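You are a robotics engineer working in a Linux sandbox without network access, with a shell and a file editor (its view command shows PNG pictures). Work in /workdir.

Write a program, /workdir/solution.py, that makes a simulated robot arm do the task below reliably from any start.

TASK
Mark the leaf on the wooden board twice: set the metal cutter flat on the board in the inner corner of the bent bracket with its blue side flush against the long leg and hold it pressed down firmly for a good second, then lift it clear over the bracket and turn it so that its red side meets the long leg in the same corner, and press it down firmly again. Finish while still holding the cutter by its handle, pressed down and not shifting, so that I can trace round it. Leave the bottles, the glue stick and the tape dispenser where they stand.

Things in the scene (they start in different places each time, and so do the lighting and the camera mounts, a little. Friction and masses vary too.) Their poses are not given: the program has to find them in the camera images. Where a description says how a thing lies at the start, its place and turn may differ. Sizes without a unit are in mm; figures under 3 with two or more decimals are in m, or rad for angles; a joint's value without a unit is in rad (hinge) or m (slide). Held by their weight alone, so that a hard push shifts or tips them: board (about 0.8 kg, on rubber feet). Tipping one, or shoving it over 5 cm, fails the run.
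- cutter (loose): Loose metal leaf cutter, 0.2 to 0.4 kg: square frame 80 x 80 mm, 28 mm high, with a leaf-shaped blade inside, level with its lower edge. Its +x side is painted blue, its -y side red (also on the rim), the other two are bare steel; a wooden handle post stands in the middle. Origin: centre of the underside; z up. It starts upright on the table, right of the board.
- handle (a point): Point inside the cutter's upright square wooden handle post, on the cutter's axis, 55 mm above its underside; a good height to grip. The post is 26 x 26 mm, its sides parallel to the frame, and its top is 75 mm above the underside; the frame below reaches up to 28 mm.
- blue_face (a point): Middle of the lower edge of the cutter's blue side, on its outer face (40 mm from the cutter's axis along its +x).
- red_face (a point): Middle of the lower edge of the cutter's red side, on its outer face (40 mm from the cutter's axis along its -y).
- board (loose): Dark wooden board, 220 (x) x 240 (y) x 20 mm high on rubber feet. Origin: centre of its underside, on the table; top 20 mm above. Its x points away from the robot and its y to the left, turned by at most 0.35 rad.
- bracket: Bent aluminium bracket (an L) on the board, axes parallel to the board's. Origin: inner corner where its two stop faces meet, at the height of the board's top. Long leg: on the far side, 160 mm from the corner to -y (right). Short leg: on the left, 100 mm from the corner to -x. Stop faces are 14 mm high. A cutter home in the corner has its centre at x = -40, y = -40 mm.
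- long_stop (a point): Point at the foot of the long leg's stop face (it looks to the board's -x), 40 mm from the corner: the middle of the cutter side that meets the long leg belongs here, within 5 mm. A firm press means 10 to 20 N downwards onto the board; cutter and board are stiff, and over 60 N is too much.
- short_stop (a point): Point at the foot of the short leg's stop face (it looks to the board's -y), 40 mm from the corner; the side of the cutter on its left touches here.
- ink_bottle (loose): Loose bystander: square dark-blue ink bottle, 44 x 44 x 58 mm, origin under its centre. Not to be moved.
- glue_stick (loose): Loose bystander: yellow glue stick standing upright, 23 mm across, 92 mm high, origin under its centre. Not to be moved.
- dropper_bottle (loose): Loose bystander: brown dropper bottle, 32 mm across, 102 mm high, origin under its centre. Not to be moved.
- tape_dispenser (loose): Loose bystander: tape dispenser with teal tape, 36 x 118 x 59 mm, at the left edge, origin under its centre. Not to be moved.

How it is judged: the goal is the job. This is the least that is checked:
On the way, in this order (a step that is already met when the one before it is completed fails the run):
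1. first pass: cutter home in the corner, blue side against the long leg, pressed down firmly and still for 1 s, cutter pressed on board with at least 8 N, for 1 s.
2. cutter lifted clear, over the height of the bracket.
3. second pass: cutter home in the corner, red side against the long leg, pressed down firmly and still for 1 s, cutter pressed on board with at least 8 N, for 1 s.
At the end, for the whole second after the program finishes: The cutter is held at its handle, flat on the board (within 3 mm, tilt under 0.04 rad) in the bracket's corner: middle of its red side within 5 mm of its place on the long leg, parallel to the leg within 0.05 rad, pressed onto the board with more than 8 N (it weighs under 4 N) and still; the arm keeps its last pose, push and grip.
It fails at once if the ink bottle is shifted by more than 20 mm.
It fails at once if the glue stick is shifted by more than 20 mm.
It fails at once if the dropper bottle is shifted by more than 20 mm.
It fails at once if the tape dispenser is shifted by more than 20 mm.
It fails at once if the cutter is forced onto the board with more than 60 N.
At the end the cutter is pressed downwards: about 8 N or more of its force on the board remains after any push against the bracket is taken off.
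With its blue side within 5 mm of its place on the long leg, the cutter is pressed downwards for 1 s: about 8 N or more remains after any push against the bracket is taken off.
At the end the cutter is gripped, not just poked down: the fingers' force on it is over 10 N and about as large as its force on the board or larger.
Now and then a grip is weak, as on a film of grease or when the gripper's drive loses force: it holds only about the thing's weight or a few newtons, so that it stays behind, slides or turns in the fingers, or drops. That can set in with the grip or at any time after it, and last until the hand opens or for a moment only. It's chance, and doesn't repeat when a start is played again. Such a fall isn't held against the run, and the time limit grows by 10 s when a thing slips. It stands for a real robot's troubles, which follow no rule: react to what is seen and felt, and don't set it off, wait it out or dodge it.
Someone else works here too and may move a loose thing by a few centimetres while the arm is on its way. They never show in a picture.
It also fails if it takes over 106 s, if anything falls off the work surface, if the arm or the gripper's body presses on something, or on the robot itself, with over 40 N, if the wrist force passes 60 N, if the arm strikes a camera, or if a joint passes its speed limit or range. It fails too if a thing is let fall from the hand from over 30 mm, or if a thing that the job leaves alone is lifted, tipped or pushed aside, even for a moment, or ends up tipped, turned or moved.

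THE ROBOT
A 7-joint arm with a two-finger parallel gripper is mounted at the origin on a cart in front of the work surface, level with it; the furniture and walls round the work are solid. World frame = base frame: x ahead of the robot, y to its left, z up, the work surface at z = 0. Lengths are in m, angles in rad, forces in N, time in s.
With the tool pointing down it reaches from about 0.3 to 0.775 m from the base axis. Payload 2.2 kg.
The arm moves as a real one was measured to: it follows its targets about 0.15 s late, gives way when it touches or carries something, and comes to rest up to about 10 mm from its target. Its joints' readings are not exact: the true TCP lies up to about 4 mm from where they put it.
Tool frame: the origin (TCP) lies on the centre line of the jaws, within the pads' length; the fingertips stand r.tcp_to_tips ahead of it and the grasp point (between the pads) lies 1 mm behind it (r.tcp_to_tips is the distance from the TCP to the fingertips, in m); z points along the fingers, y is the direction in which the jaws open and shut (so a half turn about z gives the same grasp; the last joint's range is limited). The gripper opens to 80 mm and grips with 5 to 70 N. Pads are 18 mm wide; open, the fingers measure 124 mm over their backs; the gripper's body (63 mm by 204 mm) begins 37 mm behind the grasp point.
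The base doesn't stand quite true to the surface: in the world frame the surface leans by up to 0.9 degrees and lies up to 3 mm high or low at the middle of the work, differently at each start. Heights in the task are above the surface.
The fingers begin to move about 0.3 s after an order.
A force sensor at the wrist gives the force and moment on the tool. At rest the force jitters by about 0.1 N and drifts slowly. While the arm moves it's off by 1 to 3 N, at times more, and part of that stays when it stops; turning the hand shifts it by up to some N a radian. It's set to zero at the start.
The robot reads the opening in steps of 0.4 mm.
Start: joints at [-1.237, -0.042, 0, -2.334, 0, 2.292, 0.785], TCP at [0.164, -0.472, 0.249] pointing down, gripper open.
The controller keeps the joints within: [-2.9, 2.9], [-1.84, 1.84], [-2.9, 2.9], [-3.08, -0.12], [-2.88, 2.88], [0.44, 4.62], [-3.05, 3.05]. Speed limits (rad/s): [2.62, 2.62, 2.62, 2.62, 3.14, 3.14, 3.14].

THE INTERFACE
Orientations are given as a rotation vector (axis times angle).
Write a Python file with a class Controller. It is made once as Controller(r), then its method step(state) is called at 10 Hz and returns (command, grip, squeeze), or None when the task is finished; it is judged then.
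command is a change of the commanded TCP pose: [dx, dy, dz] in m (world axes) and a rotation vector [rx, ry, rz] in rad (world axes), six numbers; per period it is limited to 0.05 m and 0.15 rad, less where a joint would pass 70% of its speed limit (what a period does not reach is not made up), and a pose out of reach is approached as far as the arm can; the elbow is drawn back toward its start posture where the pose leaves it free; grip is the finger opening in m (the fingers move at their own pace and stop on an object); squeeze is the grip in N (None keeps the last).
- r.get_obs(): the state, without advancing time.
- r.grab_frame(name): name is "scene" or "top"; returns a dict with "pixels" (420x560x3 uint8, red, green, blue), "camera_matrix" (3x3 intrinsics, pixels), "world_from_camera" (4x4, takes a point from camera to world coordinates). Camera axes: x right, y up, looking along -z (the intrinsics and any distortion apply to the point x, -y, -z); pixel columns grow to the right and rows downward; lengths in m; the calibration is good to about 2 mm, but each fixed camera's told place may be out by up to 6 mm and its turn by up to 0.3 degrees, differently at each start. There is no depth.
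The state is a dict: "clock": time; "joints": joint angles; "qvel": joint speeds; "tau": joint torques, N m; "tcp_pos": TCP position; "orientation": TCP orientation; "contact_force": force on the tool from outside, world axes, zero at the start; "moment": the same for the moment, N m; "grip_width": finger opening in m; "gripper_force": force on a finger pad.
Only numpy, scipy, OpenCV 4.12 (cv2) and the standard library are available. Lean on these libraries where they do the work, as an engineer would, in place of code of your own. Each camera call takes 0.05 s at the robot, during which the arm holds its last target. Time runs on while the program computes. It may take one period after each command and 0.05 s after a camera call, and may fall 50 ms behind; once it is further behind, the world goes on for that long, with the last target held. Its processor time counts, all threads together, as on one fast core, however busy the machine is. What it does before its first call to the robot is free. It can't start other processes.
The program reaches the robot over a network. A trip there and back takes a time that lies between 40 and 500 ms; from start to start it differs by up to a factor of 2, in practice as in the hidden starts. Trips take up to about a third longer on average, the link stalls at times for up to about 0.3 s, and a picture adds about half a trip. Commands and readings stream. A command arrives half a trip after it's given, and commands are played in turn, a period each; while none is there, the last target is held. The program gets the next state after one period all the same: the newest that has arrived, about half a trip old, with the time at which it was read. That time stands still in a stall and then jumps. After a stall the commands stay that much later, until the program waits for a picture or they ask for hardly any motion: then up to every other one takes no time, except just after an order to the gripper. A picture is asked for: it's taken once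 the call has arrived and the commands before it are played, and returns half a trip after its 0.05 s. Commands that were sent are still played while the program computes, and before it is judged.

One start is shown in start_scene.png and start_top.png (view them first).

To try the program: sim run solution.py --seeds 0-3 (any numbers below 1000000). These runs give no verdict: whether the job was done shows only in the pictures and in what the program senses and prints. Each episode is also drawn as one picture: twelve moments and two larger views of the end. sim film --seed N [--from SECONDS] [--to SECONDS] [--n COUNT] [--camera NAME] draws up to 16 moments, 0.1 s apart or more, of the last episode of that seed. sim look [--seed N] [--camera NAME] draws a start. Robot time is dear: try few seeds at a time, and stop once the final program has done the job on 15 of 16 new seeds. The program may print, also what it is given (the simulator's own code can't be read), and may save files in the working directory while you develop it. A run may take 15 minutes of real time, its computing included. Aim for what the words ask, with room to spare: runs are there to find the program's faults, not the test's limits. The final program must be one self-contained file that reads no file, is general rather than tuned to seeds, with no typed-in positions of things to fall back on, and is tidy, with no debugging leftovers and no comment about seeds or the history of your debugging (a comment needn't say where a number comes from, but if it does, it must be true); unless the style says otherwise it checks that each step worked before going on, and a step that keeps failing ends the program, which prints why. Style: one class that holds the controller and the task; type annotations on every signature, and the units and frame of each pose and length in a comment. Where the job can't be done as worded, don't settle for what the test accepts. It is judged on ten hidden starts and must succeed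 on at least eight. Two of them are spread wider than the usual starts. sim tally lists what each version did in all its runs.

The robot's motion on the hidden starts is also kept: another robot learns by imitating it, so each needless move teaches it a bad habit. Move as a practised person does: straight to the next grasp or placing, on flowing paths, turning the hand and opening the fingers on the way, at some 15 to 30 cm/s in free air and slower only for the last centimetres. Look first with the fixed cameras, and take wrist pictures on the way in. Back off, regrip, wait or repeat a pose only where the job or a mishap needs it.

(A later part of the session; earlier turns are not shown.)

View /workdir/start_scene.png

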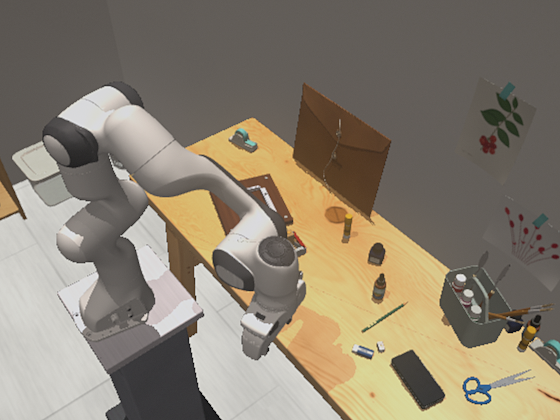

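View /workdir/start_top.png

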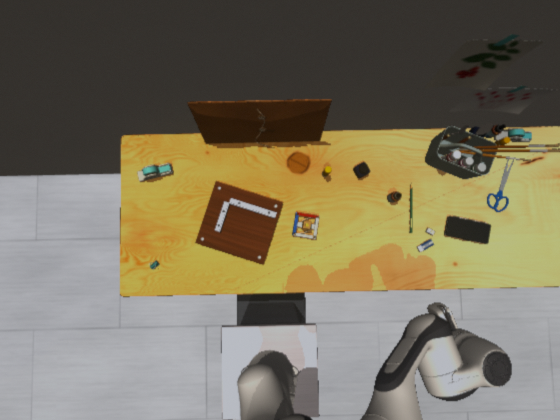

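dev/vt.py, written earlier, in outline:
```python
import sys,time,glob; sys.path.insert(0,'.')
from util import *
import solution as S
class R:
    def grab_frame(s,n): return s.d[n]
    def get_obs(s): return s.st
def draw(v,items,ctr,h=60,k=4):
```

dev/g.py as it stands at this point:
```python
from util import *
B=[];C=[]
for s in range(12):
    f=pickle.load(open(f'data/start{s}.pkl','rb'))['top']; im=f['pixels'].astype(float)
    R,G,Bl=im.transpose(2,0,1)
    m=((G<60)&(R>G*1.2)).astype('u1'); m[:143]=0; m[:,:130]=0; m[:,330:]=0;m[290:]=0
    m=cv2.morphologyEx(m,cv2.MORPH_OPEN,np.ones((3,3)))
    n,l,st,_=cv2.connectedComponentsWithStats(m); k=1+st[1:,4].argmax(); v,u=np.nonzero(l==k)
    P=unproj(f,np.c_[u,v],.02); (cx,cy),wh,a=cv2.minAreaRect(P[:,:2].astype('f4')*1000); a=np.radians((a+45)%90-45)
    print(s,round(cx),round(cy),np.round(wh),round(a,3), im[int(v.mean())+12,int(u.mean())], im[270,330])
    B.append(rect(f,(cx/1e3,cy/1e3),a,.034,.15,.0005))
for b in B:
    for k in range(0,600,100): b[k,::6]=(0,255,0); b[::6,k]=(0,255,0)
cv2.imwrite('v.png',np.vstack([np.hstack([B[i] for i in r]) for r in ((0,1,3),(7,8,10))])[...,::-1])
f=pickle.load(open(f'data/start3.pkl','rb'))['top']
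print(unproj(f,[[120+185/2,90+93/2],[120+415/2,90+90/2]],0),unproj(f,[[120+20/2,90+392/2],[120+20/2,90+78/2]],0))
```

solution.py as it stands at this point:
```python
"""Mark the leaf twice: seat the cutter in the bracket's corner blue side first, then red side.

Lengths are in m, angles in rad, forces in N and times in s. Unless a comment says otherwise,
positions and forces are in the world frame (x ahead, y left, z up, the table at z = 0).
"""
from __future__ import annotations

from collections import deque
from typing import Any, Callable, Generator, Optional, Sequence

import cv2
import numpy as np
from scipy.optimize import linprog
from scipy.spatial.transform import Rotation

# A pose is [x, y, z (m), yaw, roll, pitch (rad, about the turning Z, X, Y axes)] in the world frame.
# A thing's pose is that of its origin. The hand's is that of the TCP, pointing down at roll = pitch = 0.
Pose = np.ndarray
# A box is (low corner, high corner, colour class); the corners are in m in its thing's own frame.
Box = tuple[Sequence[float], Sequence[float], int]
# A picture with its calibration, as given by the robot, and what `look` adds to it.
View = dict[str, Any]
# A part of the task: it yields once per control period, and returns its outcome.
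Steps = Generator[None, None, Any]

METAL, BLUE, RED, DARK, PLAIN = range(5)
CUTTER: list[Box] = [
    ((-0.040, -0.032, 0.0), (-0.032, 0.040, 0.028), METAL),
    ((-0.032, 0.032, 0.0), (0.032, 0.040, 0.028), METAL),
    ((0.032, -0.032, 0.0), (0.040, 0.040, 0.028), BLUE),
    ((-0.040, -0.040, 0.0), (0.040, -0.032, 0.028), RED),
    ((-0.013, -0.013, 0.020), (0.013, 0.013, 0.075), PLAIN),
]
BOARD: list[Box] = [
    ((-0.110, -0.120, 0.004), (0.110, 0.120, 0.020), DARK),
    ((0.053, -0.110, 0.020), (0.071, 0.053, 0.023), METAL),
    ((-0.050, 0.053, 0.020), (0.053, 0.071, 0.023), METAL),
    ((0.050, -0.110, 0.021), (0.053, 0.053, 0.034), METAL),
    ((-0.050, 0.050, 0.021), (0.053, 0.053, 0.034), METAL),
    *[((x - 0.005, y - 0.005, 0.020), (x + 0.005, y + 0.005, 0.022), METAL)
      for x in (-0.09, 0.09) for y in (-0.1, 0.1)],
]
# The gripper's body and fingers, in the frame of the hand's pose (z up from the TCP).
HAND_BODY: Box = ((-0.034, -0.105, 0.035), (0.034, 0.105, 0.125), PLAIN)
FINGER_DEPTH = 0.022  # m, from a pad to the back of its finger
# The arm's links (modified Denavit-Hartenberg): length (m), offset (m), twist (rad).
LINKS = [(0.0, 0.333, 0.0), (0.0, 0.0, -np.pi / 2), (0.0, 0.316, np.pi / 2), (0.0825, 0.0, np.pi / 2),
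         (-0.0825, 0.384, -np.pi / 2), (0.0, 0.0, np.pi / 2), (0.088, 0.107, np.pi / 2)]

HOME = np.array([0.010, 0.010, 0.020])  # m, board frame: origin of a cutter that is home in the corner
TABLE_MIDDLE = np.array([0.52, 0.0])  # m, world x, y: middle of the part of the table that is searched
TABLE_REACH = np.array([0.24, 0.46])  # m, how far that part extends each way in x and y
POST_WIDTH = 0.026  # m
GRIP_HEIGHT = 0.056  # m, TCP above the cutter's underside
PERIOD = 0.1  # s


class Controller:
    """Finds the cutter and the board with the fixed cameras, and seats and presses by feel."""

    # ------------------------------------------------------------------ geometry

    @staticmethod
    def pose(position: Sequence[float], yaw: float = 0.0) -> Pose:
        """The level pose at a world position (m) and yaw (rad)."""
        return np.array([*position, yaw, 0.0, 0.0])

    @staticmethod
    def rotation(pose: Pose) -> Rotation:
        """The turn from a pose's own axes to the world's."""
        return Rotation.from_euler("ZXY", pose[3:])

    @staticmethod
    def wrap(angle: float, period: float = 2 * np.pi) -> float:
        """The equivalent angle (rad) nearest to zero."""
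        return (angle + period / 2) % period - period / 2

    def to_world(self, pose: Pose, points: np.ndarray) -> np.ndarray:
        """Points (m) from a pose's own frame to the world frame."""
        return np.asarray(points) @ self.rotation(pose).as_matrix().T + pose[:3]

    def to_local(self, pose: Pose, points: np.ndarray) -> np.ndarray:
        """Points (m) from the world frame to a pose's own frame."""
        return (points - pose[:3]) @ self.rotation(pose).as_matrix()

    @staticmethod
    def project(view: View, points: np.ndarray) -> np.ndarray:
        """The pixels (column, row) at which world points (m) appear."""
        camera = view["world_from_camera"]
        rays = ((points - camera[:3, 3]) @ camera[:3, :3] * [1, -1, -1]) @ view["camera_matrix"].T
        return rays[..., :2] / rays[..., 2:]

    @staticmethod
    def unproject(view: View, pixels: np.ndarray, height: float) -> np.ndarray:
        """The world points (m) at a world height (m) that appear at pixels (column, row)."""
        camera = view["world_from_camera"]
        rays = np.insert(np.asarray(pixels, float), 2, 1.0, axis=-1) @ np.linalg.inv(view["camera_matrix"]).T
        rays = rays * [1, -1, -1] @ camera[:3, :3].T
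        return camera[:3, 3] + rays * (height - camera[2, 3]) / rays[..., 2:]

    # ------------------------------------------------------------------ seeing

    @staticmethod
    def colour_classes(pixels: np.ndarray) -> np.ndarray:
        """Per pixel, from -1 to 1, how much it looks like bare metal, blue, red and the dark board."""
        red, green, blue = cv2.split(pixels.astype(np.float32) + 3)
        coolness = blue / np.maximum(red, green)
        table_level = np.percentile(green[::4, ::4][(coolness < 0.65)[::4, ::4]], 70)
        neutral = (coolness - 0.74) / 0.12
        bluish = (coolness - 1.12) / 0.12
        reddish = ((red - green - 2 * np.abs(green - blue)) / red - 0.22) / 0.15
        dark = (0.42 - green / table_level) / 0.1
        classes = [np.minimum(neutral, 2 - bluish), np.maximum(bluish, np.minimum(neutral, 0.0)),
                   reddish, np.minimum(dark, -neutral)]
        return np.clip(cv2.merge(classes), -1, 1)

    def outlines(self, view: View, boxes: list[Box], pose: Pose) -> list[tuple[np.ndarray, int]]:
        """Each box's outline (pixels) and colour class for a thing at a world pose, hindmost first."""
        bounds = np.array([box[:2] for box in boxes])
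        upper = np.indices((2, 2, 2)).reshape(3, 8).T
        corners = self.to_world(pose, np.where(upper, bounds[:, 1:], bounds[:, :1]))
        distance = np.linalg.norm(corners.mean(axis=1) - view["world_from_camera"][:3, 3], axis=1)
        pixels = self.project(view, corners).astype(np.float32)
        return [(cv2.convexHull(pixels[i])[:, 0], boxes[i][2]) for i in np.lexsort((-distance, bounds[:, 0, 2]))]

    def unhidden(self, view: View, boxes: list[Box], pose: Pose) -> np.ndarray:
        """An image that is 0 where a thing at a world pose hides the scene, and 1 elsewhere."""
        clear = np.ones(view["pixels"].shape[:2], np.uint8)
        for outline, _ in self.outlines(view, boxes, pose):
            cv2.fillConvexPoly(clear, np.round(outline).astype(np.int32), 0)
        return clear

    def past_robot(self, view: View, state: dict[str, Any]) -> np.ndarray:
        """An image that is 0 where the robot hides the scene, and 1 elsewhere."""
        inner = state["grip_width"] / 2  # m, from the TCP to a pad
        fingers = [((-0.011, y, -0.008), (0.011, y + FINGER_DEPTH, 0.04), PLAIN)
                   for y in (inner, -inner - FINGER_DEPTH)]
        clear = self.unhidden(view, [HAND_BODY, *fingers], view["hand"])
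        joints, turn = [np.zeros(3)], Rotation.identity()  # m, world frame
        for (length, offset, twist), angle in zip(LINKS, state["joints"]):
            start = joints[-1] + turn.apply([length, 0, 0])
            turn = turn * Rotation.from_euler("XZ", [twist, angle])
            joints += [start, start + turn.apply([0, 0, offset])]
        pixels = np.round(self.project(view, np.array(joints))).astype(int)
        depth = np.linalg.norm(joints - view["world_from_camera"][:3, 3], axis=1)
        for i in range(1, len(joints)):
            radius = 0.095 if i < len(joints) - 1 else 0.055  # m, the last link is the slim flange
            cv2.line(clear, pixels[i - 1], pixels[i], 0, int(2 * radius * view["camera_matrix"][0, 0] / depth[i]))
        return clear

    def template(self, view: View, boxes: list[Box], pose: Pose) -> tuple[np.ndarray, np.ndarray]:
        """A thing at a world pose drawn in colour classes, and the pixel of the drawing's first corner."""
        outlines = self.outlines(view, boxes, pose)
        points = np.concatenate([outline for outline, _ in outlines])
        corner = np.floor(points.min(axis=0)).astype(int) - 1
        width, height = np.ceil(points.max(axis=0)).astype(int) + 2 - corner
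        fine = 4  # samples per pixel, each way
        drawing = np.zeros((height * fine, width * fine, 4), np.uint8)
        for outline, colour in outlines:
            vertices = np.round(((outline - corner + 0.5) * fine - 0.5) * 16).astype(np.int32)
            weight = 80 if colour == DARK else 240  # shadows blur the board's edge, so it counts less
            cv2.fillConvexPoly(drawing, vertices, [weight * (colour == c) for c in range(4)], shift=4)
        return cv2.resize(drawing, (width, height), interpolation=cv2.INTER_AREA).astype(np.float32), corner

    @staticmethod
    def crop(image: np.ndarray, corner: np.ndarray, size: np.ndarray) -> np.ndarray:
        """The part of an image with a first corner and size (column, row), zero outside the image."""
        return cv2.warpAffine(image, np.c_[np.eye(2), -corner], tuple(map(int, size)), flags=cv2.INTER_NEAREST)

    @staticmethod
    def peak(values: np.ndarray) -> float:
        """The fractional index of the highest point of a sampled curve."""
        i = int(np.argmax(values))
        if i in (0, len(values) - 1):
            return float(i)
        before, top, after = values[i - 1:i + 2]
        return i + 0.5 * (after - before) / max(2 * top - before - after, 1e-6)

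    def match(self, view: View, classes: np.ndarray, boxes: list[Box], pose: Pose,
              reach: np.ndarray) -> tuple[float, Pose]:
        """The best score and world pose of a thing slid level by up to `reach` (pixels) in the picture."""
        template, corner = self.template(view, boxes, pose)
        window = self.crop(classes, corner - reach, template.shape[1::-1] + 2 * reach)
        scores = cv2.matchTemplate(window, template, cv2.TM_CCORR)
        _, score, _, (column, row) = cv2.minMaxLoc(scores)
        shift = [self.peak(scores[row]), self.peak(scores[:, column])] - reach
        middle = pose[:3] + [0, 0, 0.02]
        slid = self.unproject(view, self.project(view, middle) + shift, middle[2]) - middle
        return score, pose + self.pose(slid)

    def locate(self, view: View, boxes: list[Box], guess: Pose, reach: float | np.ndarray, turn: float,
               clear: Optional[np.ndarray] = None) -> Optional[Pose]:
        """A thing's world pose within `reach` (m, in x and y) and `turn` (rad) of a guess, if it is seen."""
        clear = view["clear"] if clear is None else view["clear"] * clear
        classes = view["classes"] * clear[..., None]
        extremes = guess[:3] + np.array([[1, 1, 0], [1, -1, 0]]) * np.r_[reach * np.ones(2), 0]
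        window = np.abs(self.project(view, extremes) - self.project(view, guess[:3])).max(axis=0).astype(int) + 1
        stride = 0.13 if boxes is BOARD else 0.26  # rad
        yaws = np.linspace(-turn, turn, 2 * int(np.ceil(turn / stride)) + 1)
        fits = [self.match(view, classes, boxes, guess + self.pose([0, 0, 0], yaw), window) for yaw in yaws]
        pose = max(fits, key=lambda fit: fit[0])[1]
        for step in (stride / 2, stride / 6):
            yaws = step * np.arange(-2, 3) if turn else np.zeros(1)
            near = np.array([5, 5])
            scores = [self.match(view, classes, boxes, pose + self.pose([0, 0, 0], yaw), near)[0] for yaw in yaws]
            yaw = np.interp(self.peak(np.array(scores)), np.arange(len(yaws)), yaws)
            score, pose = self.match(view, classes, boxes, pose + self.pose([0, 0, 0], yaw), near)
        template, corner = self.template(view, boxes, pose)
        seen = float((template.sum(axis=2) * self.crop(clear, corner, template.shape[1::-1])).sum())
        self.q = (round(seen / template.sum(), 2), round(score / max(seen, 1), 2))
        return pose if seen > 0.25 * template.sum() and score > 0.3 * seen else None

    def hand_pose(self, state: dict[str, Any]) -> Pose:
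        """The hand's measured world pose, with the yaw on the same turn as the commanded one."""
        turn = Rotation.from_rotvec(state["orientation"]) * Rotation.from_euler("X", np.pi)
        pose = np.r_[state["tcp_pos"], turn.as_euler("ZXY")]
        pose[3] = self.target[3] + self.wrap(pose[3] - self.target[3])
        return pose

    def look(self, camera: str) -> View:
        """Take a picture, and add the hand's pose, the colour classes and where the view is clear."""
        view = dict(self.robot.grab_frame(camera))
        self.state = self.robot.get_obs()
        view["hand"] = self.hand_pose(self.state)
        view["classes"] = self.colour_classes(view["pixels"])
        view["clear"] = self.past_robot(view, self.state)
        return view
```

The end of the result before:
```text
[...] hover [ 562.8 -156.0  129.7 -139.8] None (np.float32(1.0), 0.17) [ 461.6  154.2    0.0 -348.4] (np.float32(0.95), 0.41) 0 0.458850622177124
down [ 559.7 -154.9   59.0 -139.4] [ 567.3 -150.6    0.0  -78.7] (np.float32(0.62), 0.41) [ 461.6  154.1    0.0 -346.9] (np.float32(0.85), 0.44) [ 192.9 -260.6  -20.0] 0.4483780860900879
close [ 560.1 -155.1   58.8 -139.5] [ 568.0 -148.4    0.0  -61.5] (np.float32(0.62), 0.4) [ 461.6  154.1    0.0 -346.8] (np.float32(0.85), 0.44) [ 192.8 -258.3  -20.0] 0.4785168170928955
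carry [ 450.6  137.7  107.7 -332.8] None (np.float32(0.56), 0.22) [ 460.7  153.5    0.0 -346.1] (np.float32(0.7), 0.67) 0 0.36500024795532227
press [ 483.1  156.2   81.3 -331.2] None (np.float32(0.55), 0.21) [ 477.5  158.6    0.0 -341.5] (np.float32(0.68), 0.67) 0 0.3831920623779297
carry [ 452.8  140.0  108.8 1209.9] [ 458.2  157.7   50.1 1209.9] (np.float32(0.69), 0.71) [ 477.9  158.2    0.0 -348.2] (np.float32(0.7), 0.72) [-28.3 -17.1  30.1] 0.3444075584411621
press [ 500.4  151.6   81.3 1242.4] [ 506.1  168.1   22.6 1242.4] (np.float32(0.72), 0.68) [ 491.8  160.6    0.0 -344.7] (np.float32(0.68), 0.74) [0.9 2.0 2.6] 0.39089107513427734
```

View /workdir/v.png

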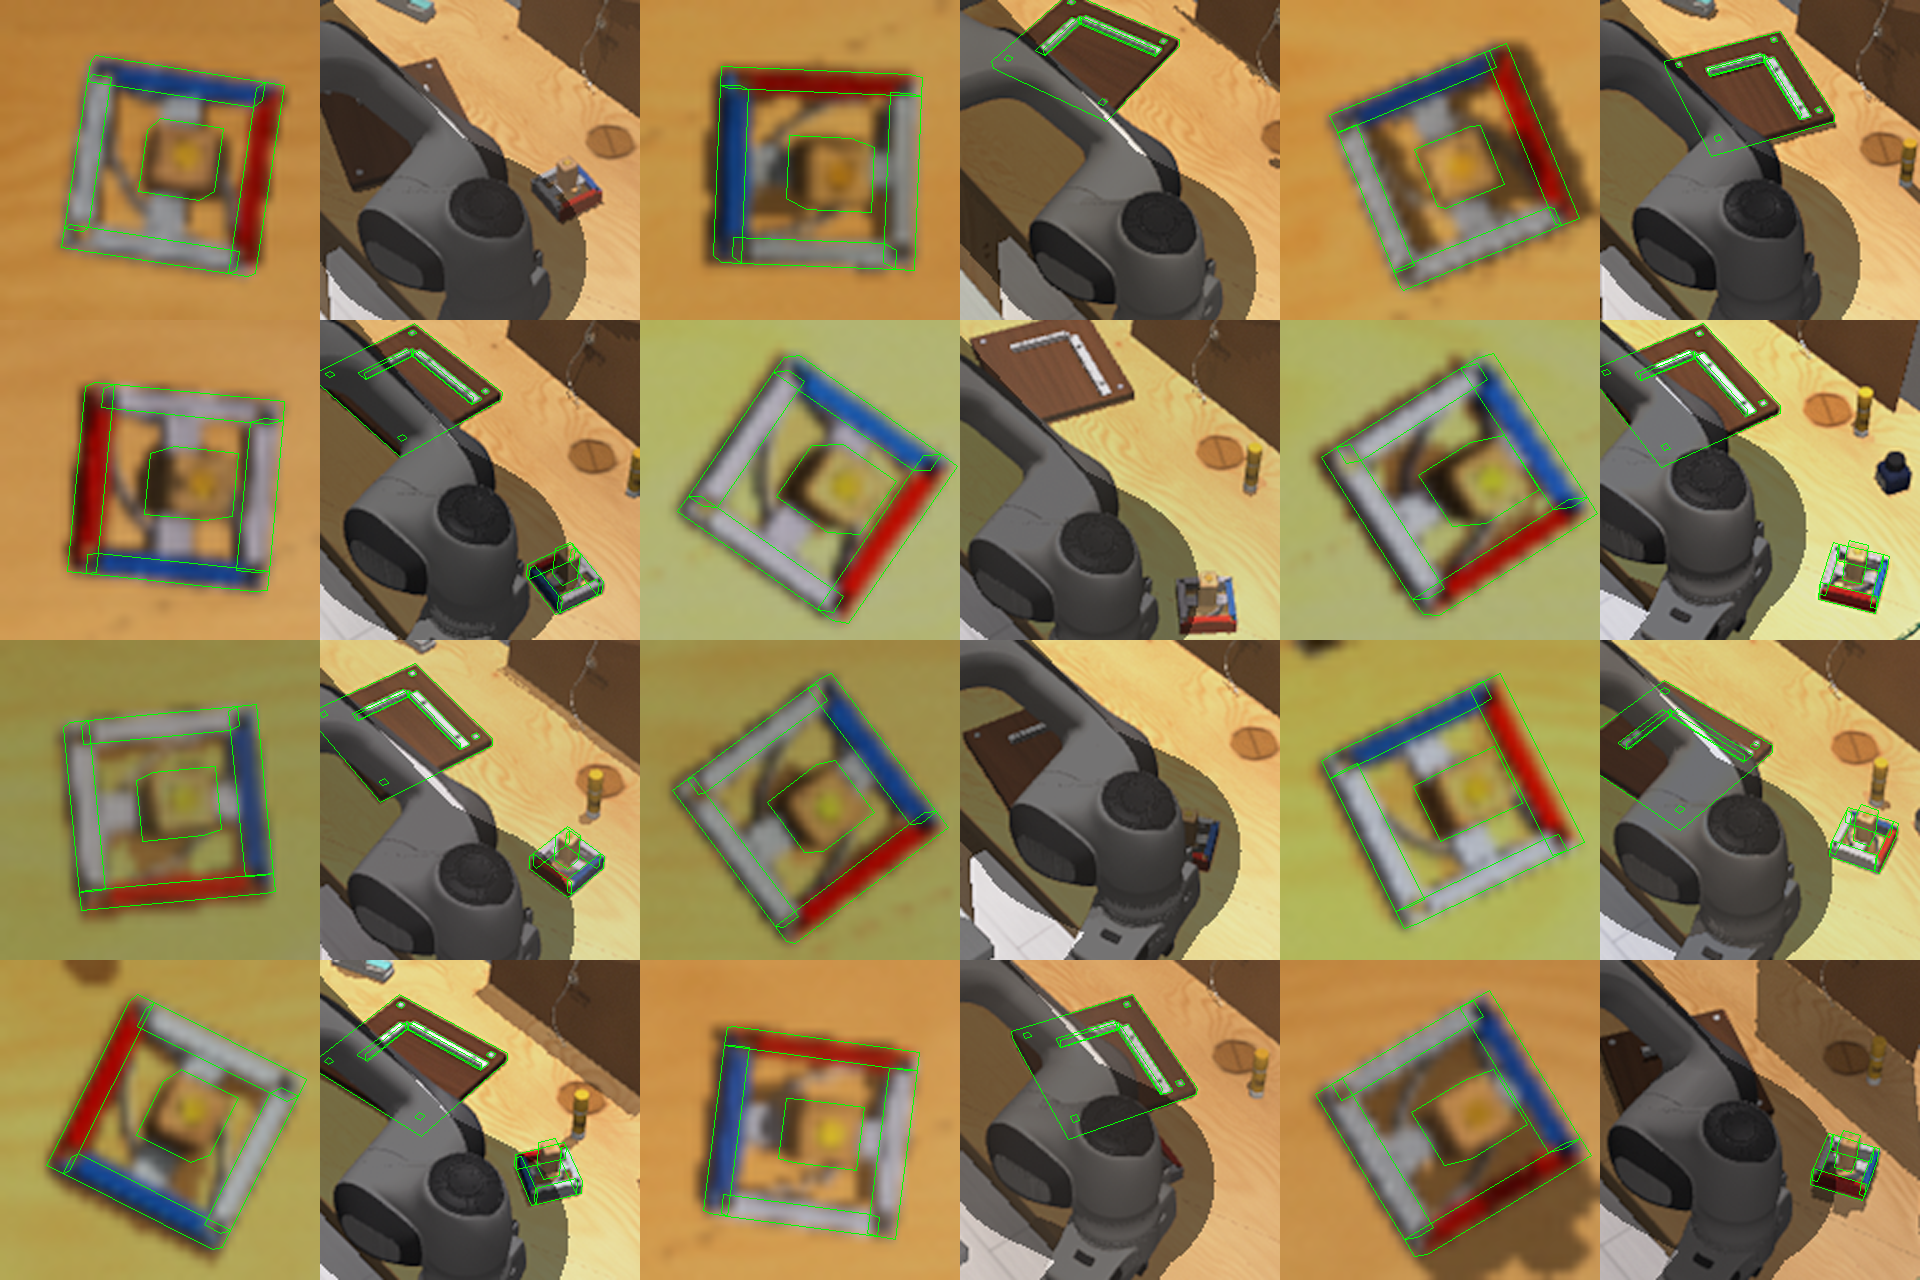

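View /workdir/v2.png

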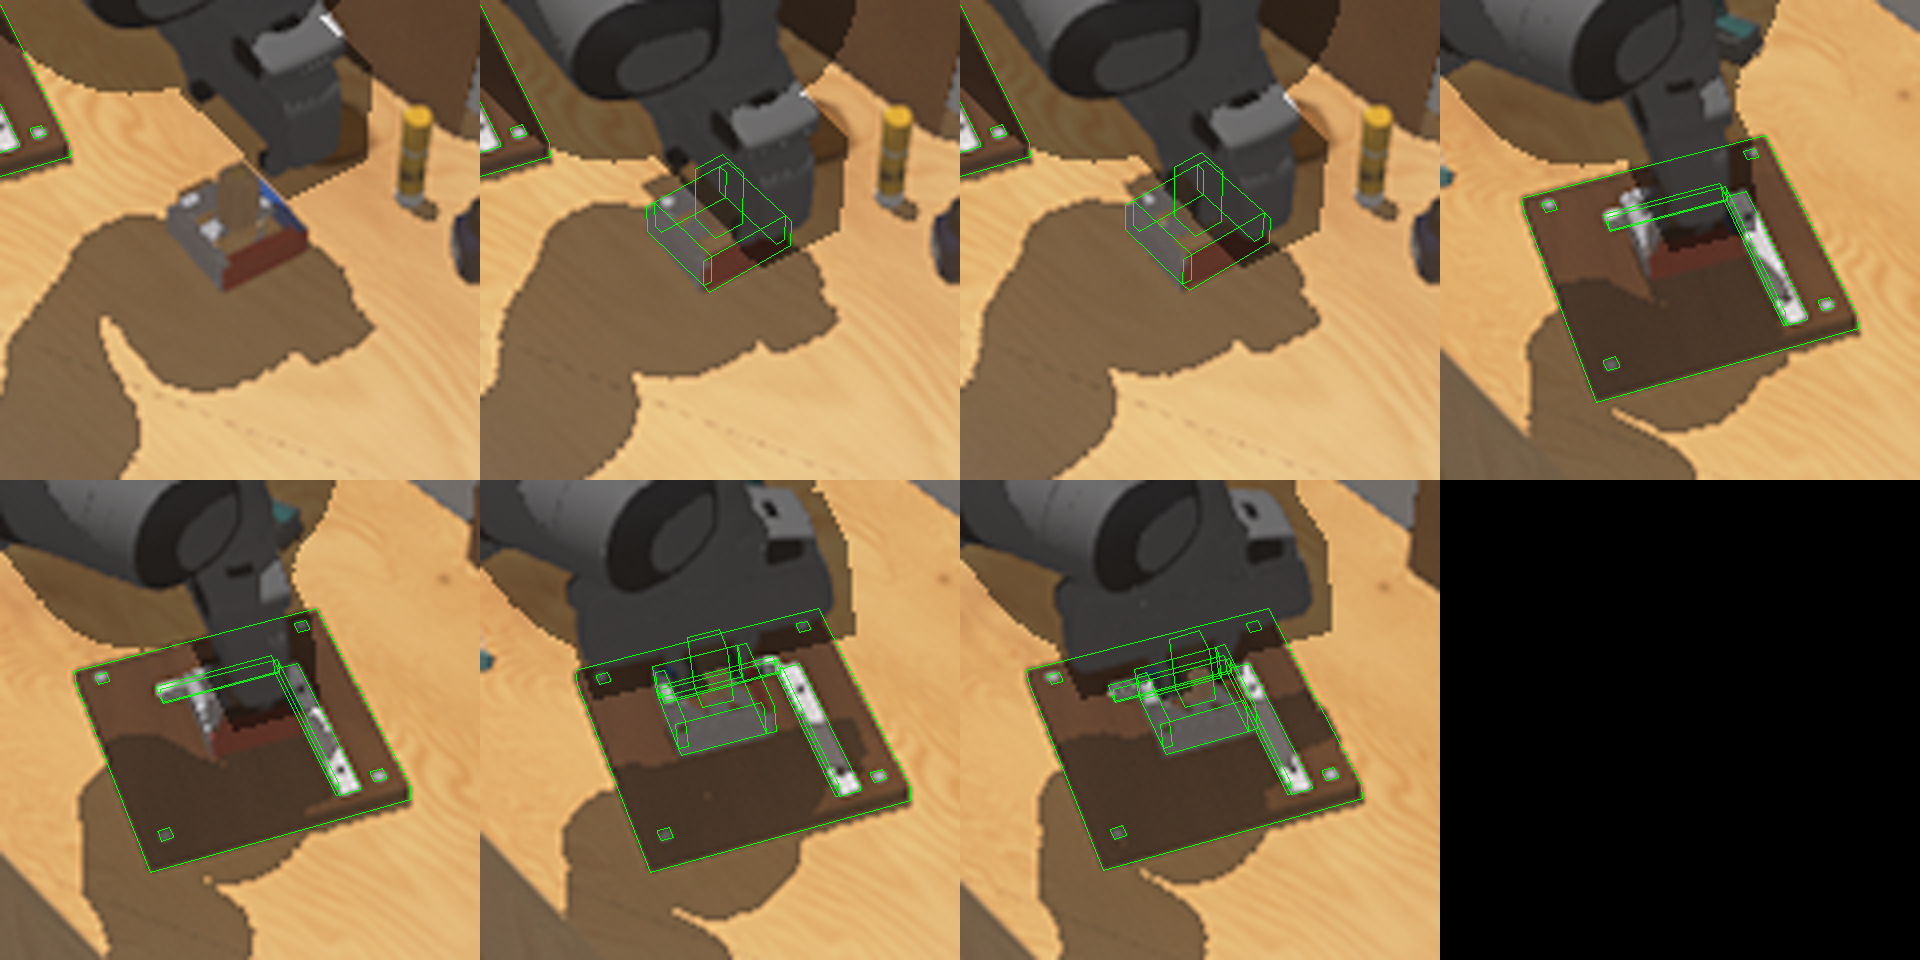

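```bash
cd /workdir; cat > dev/col.py <<'E'
from vt import *
out=[]
def show(v,ctr):
    u0=(c.project(v,np.array(ctr))-50).astype(int)
    a=c.crop(v['pixels'],u0,(100,100))[...,::-1]; cl=c.crop(v['classes'],u0,(100,100))
    return cv2.resize(np.vstack([a]+[np.repeat(((cl[...,i:i+1]+1)*127).astype('u1'),3,2) for i in range(4)]),None,fx=3,fy=3,interpolation=0)
for s,p in ((4,(.53,-.2,0)),(5,(.5,-.25,0)),(6,(.55,-.1,0)),(9,(.55,-.1,0))):
    r.d=pickle.load(open(f'data/start{s}.pkl','rb')); r.st=pics[0][2]; v=c.look('scene'); out.append(show(v,p))
for i,p in ((1,(.55,-.1,0)),(4,(.46,.14,0))):
    _,r.d,r.st=pics[i]; v=c.look('scene'); out.append(show(v,p))
cv2.imwrite('v.png',np.hstack(out))
def px(v,pose,p): 
    u=np.round(c.project(v,c.to_world(pose,np.array(p)))).astype(int); return v['pixels'][u[1],u[0]]
B={0:(461,146,-344),1:(559,253,312),2:(607,130,-287),3:(544,187,60),4:(595,217,-300),5:(540,63,-153),6:(518,189,-85),8:(456,59,199),9:(538,125,190),10:(510,5,-248)}
for s,(x,y,a) in B.items():
    r.d=pickle.load(open(f'data/start{s}.pkl','rb')); r.st=pics[0][2]; b=c.pose([x/1e3,y/1e3,0],a/1e3)
    for n in ('scene','top'):
        v=c.look(n); P=v['pixels'].astype(float); cool=P[...,2]/(P[...,:2].max(2)+1)
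        print(s,n,px(v,b,[.09,0,.02]),px(v,b,[.062,-.03,.02]),px(v,c.pose([.65,-.05,0]),[0,0,0]),px(v,c.pose([.4,-.5,0]),[0,0,0]),np.percentile(P[...,1][cool<.65],70))
_,r.d,r.st=pics[1]; v=c.look('scene'); k=c.pose([.5675,-.149,0],-.14)
print([px(v,k,p) for p in ([0,-.04,.014],[.02,-.04,.014],[-.04,0,.014],[.036,0,.028],[.032,-.02,.018],[-.06,-.06,0],[0,0,.06])])
_,r.d,r.st=pics[4]; v=c.look('scene'); k=c.pose([.461,.154,0],-.346)
print([px(v,k,p) for p in ([-.08,0,.02],[-.08,.06,.02],[0,-.08,.02],[0,-.045,.063],[-.02,-.045,.063])])
import cProfile
cProfile.run("v=c.look('scene');c.locate(v,S.BOARD,k,.05,.2)",sort='tottime')
E
python3 dev/col.py | head -50
```

View /workdir/v.png

```text
0 scene [106  77  58] [202 199 197] [220 170 106] [237 205 142] 190.0
0 top [58 30 15] [193 191 189] [182 126  55] [199 152  89] 145.0
1 scene [86 54 33] [96 99 95] [223 170 100] [219 167 106] 190.0
1 top [54 28 13] [146 149 136] [181 120  46] [179 137  77] 143.0
2 scene [93 58 40] [190 190 195] [227 175 106] [232 231 236] 199.0
2 top [58 28 12] [173 173 174] [201 139  59] [202 159  92] 155.0
3 scene [99 64 46] [197 199 202] [219 168 104] [233 201 144] 186.0
3 top [67 34 18] [178 179 184] [183 126  59] [208 160  98] 149.0
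4 scene [120  80  54] [221 219 221] [218 185 111] [206 202 180] 196.0
4 top [94 48 22] [178 180 184] [179 164  73] [177 179 129] 179.0
5 scene [113  70  46] [232 232 232] [231 211 127] [229 229 173] 215.0
5 top [69 34 16] [175 177 185] [176 159  69] [163 164 113] 175.0
6 scene [110  77  54] [184 180 184] [222 186 114] [225 222 159] 196.0
6 top [71 43 20] [148 144 144] [149 130  60] [149 145 100] 144.0
8 scene [117  81  59] [155 150 147] [224 192 113] [223 222 155] 203.0
8 top [83 36 13] [179 184 194] [180 163  68] [177 183 119] 180.0
9 scene [109  65  45] [233 230 232] [234 196 120] [231 229 236] 208.0
9 top [73 34 16] [178 176 178] [180 144  62] [178 177 106] 164.0
10 scene [102  71  53] [108 103 100] [213 156  97] [177 134  88] 180.0
10 top [67 35 18] [192 189 191] [187 126  55] [192 151  89] 153.0
[array([93, 52, 39], dtype=uint8), array([93, 52, 39], dtype=uint8), array([93, 88, 83], dtype=uint8), array([ 84,  99, 149], dtype=uint8), array([61, 62, 82], dtype=uint8), array([124,  97,  67], dtype=uint8), array([108,  86,  64], dtype=uint8)]
[array([91, 65, 48], dtype=uint8), array([105,  74,  52], dtype=uint8), array([73, 55, 40], dtype=uint8), array([93, 51, 40], dtype=uint8), array([92, 49, 38], dtype=uint8)]
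         4681 function calls in 0.406 seconds

   Ordered by: internal time

   ncalls  tottime  percall  cumtime  percall filename:lineno(function)
       17    0.345    0.020    0.345    0.020 {matchTemplate}
       18    0.008    0.000    0.008    0.000 {resize}
        1    0.005    0.005    0.010    0.010 solution.py:103(colour_classes)
       18    0.005    0.000    0.028    0.002 solution.py:151(template)
        1    0.005    0.005    0.394    0.394 solution.py:191(locate)
      165    0.003    0.000    0.003    0.000 {fillConvexPoly}
       17    0.002    0.000    0.386    0.023 solution.py:179(match)
       18    0.002    0.000    0.002    0.000 {warpAffine}
       39    0.002    0.000    0.002    0.000 solution.py:86(project)
       19    0.002    0.000    0.009    0.000 solution.py:117(outlines)
       19    0.002    0.000    0.002    0.000 solution.py:68(rotation)
      261    0.002    0.000    0.002    0.000 {method 'astype' of 'numpy.ndarray' objects}
        1    0.001    0.001    0.001    0.001 {split}
       36    0.001    0.000    0.002    0.000 solution.py:170(peak)
       86    0.001    0.000    0.001    0.000 {method 'reduce' of 'numpy.ufunc' objects}
       37    0.001    0.000    0.001    0.000 {built-in method numpy.zeros}
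       20    0.001    0.000    0.001    0.000 _index_tricks_impl.py:344(__getitem__)
       17    0.001    0.000    0.002    0.000 _linalg.py:557(inv)
       17    0.001    0.000    0.005    0.000 solution.py:93(unproject)
        1    0.001    0.001    0.001    0.001 _methods.py:98(_clip)
        1    0.001    0.001    0.001    0.001 {merge}
       19    0.001    0.000    0.003    0.000 solution.py:78(to_world)
       17    0.001    0.000    0.002    0.000 _function_base_impl.py:5473(insert)
```

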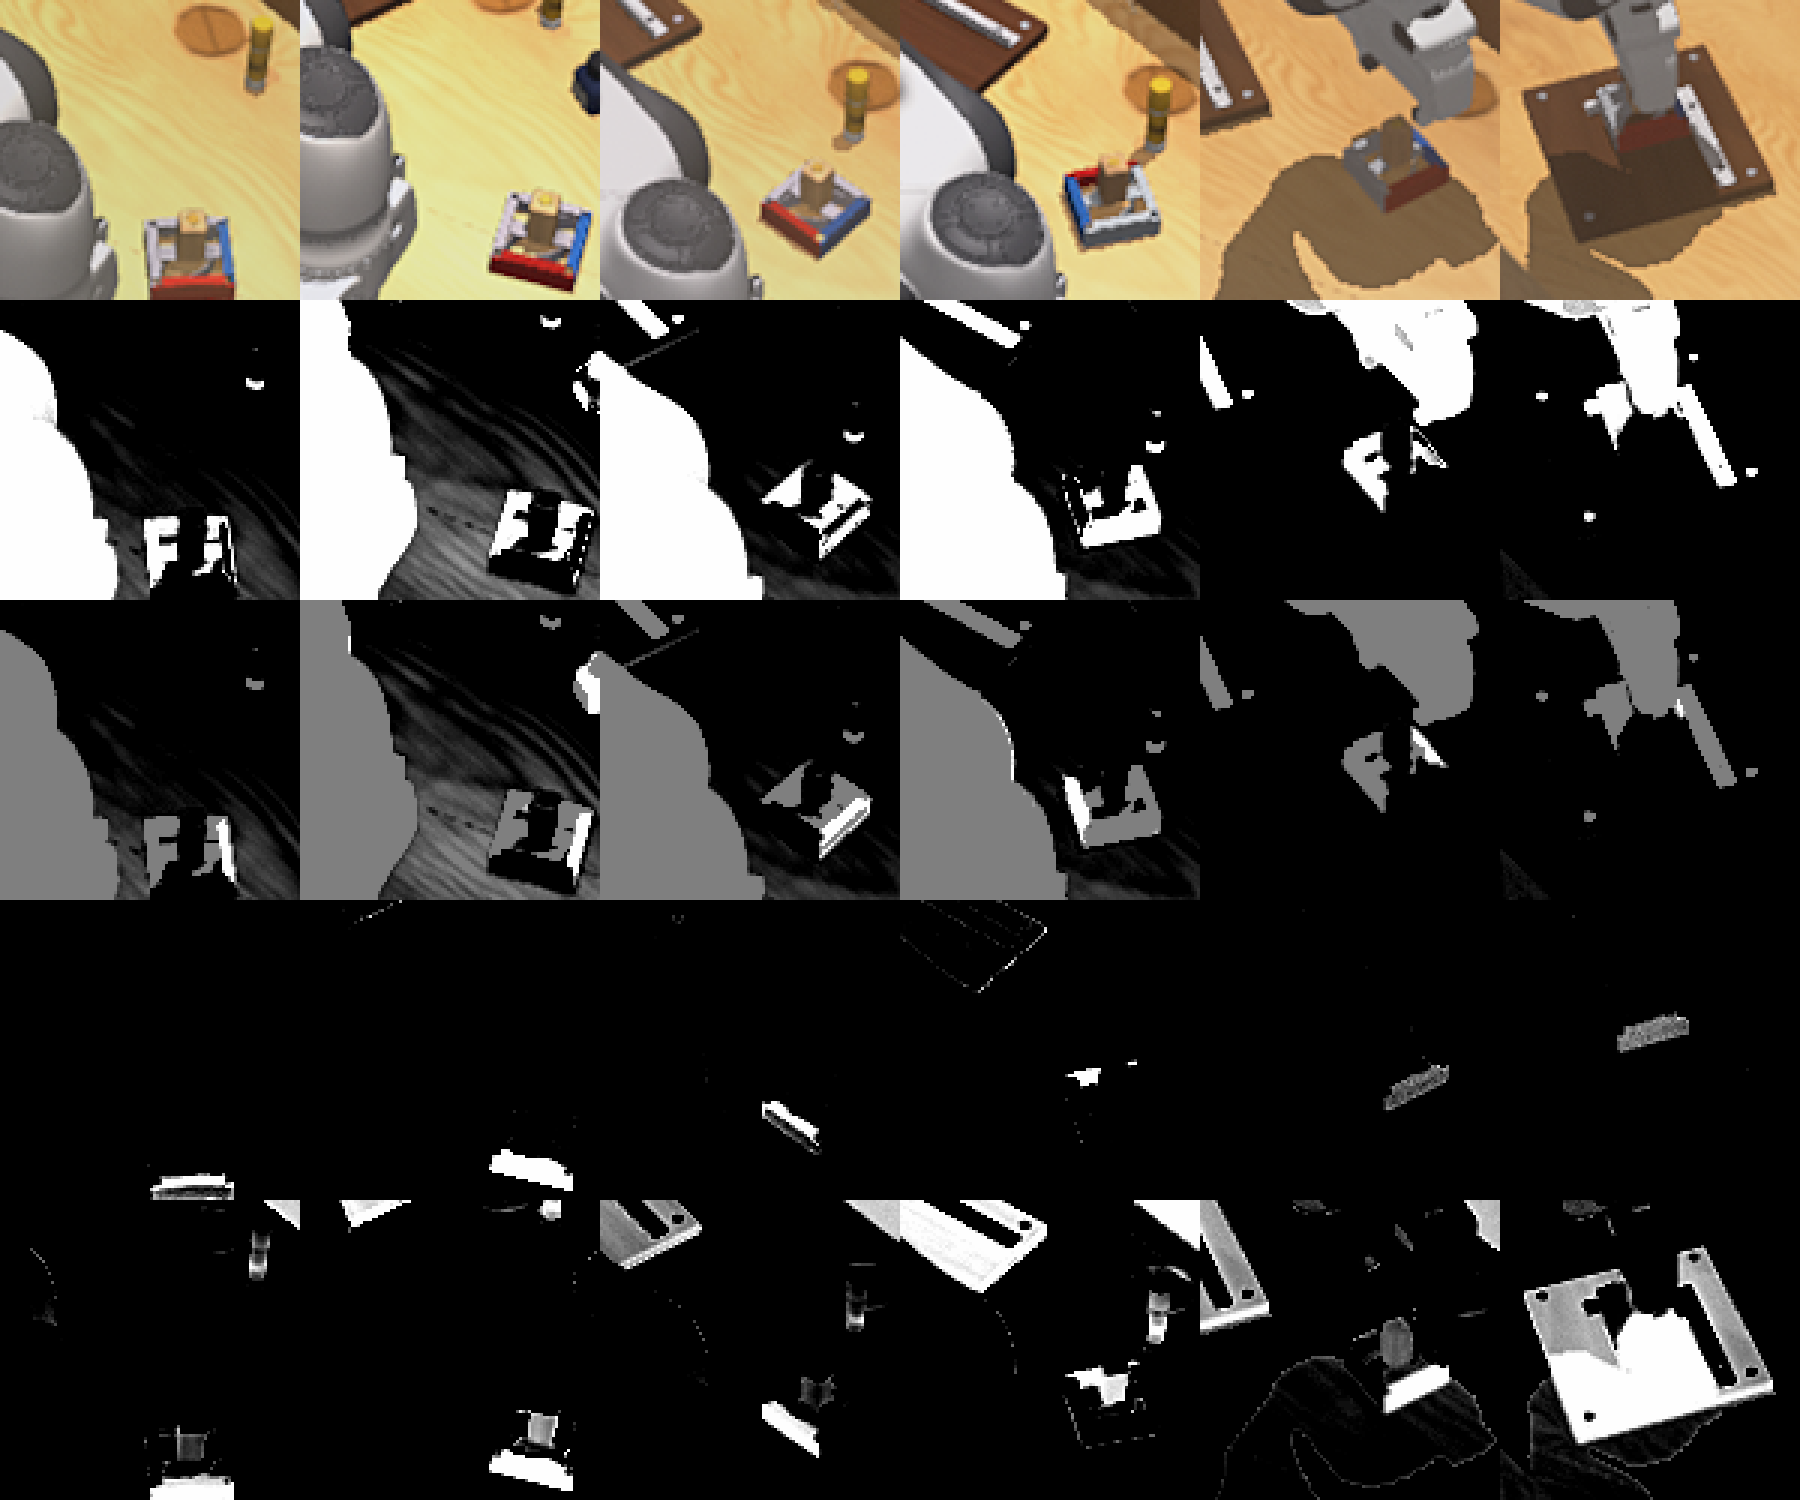

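```bash
cd /workdir; python3 - <<'E'
s=open('solution.py').read()
a=s.index('    @staticmethod\n    def colour_classes'); b=s.index('    def outlines')
s=s[:a]+'''    @staticmethod
    def colour_classes(pixels: np.ndarray, camera: str) -> np.ndarray:
        """Per pixel, from -1 to 1, how much it looks like bare metal, blue, red and the dark board."""
        red, green, blue = cv2.split(pixels.astype(np.float32) + 3)
        coolness = blue / np.maximum(red, green)
        table_level = float(np.percentile(green[::4, ::4][coolness[::4, ::4] < 0.65], 70))
        neutral = (coolness - 0.79) / 0.09
        bluish = (coolness - 1.12) / 0.1
        hue = (green - blue) / np.maximum(red - blue, 1)
        reddish = np.minimum((0.28 - hue) / 0.06, (0.75 - green / red) / 0.1)
        dark = (BOARD_SHADE[camera] - green / table_level) / 0.08
        classes = [np.minimum(neutral, 2 - bluish), np.maximum(bluish, np.minimum(neutral, 0)),
                   reddish, np.minimum(dark, -neutral)]
        return np.clip(cv2.merge(classes), -1, 1)

'''+s[b:]
s=s.replace('self.colour_classes(view["pixels"])','self.colour_classes(view["pixels"], camera)')
s=s.replace('''# The gripper's body and''','''# The board is darker than this share of the lit table's brightness, and shadows on the table are lighter.
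BOARD_SHADE = {"top": 0.38, "scene": 0.46}
# The gripper's body and''')
s=s.replace('''        scores = cv2.matchTemplate(window, template, cv2.TM_CCORR)
''','''        scores = sum(cv2.matchTemplate(window[..., colour], template[..., colour], cv2.TM_CCORR)
                     for colour in {box[2] for box in boxes} - {PLAIN})
''').replace("round(seen / template.sum(), 2)","round(seen / float(template.sum()), 2)")
open('solution.py','w').write(s)
E
python3 dev/vt.py; python3 -c "
import cv2,numpy as np,time
print(cv2.getBuildInformation().count('IPP'),cv2.ipp.useIPP())
cv2.setNumThreads(1)
from scipy.signal import fftconvolve
for W,T in ((100,90),(300,30),(300,90),(40,30)):
  a=np.random.rand(W,W).astype('f4');b=np.random.rand(T,T).astype('f4')
  for fn in (lambda:cv2.matchTemplate(a,b,cv2.TM_CCORR),lambda:fftconvolve(a,b,'valid'),lambda:cv2.filter2D(a,-1,b)):
    t=time.time()
    for i in range(20): fn()
    print(W,T,(time.time()-t)*50)
"
```

```text
0 [ 461.2  146.1    0.0 -343.8] (1.0, 0.89) [ 567.5 -156.1   -0.0 -152.1] (1.0, 0.56) 0.04 0.21 0.19
      scene None (0.28, 0.29) [-3.2  6.2  0.0 17.9] (0.51, 0.45)
1 [558.9 253.0   0.0 312.7] (1.0, 0.85) [ 371.2 -222.3    0.0 1523.9] (1.0, 0.4) 0.06 0.16 0.18
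      scene [ 6.8 -2.7  0.0 -6.0] (0.79, 0.78) [-136.4  -16.2   -0.0 -846.7] (0.25, 0.98)
2 [ 607.4  129.8    0.0 -286.4] (1.0, 0.88) [ 435.2 -130.0    0.0  361.5] (1.0, 0.63) 0.01 0.15 0.18
      scene [-4.7 10.7  0.0 -3.8] (0.83, 0.8) None (0.0, 0.0)
3 [543.9 187.3   0.0  59.5] (1.0, 0.85) [  491.2  -294.0     0.0 -3253.0] (1.0, 0.49) 0.01 0.15 0.18
      scene [-1.9  1.6  0.0  4.4] (0.52, 0.74) [-4.3  5.2  0.0 -5.4] (0.52, 0.8)
4 [ 595.3  217.3    0.0 -299.2] (1.0, 0.83) [ 460.1 -330.5    0.0 -646.4] (1.0, 0.57) 0.01 0.18 0.20
      scene [-2.3  2.2  0.0 11.1] (0.9, 0.55) [  4.0   5.4  -0.0 -35.0] (0.61, 0.58)
5 [ 540.2   63.4    0.0 -152.5] (1.0, 0.86) [  484.4  -383.0     0.0 -1019.0] (1.0, 0.5) 0.01 0.17 0.21
      scene [-1.2 -0.6  0.0  2.4] (0.61, 0.65) [-1.3 -2.4  0.0  5.2] (1.0, 0.63)
6 [518.2 188.9   0.0 -85.8] (1.0, 0.67) [  536.0  -217.5     0.0 -1454.4] (1.0, 0.47) 0.05 0.15 0.20
      scene [ 5.4 11.1  0.0 -0.0] (0.66, 0.55) [  3.1  12.7   0.0 -41.5] (0.61, 0.63)
7 [ 428.1   68.0    0.0 -190.7] (1.0, 0.85) [ 472.1 -206.7    0.0 -953.4] (1.0, 0.52) 0.06 0.22 0.25
      scene None (0.13, 0.46) None (0.0, 0.0)
8 [455.6  59.4   0.0 200.1] (1.0, 0.87) [ 562.2 -278.2    0.0  417.0] (1.0, 0.5) 0.07 0.21 0.23
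      scene [  5.4   2.3   0.0 -32.7] (0.29, 0.45) [10.8  4.7 -0.0 50.4] (1.0, 0.52)
9 [538.5 124.8   0.0 190.2] (1.0, 0.86) [ 548.2 -203.5    0.0 2679.3] (1.0, 0.61) 0.01 0.18 0.23
      scene [-6.7  8.2  0.0  1.9] (0.59, 0.71) [-6.8  7.8  0.0 43.2] (0.49, 0.7)
10 [ 510.1    5.4    0.0 -248.9] (1.0, 0.84) [ 431.9 -202.3    0.0 1402.6] (1.0, 0.51) 0.07 0.18 0.24
      scene [8.5 6.3 0.0 1.2] (0.51, 0.51) None (0.0, 0.0)
11 [ 446.6    8.5    0.0 -329.7] (1.0, 0.88) [  528.4  -289.8     0.0 -1032.0] (1.0, 0.47) 0.10 0.18 0.25
      scene None (0.11, 0.27) [-4.4  0.3  0.0 10.9] (0.62, 0.75)
hover [ 562.8 -156.0  129.7 -139.8] [ 566.4 -151.1   -0.0 -124.2] (1.0, 0.52) [ 461.7  154.0    0.0 -348.4] (0.95, 0.74) [ 192.6 -261.0  -20.0] 0.26015710830688477
down [ 559.7 -154.9   59.0 -139.4] [ 567.3 -151.2   -0.0 -106.9] (0.62, 0.68) [ 461.7  153.9    0.0 -347.4] (0.84, 0.77) [ 193.1 -260.9  -20.0] 0.29352569580078125
close [ 560.1 -155.1   58.8 -139.5] [ 567.6 -149.5   -0.0 -105.6] (0.62, 0.67) [ 461.7  153.9    0.0 -347.3] (0.85, 0.77) [ 192.8 -259.3  -20.0] 0.3585844039916992
carry [ 450.6  137.7  107.7 -332.8] [ 457.4  144.1   49.0 -332.8] (0.59, 0.8) [ 460.7  153.3    0.0 -346.7] (0.72, 0.84) [ -9.9 -19.7  29.0] 0.24802184104919434
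press [ 483.1  156.2   81.3 -331.2] [ 491.0  163.1   22.6 -331.2] (0.58, 0.76) [ 477.3  158.2    0.0 -341.8] (0.69, 0.84) [ 1.3 -0.8  2.6] 0.2404191493988037
carry [ 452.8  140.0  108.8 1209.9] [ 458.4  157.9   50.1 1209.9] (0.69, 0.77) [ 477.7  157.9    0.0 -348.2] (0.71, 0.85) [-28.2 -16.5  30.1] 0.20827507972717285
press [ 500.4  151.6   81.3 1242.4] [ 506.3  168.1   22.6 1242.4] (0.72, 0.7) [ 491.5  160.4    0.0 -344.5] (0.68, 0.85) [1.2 2.3 2.6] 0.20748496055603027
2 True
100 90 4.816198348999023
100 90 2.1326184272766113
100 90 10.14796495437622
300 30 1.2184977531433105
300 30 5.335187911987305
300 30 40.465247631073
300 90 2.3130416870117188
300 90 6.45521879196167
300 90 25.554776191711426
40 30 2.138495445251465
40 30 0.3137350082397461
40 30 3.706085681915283
```

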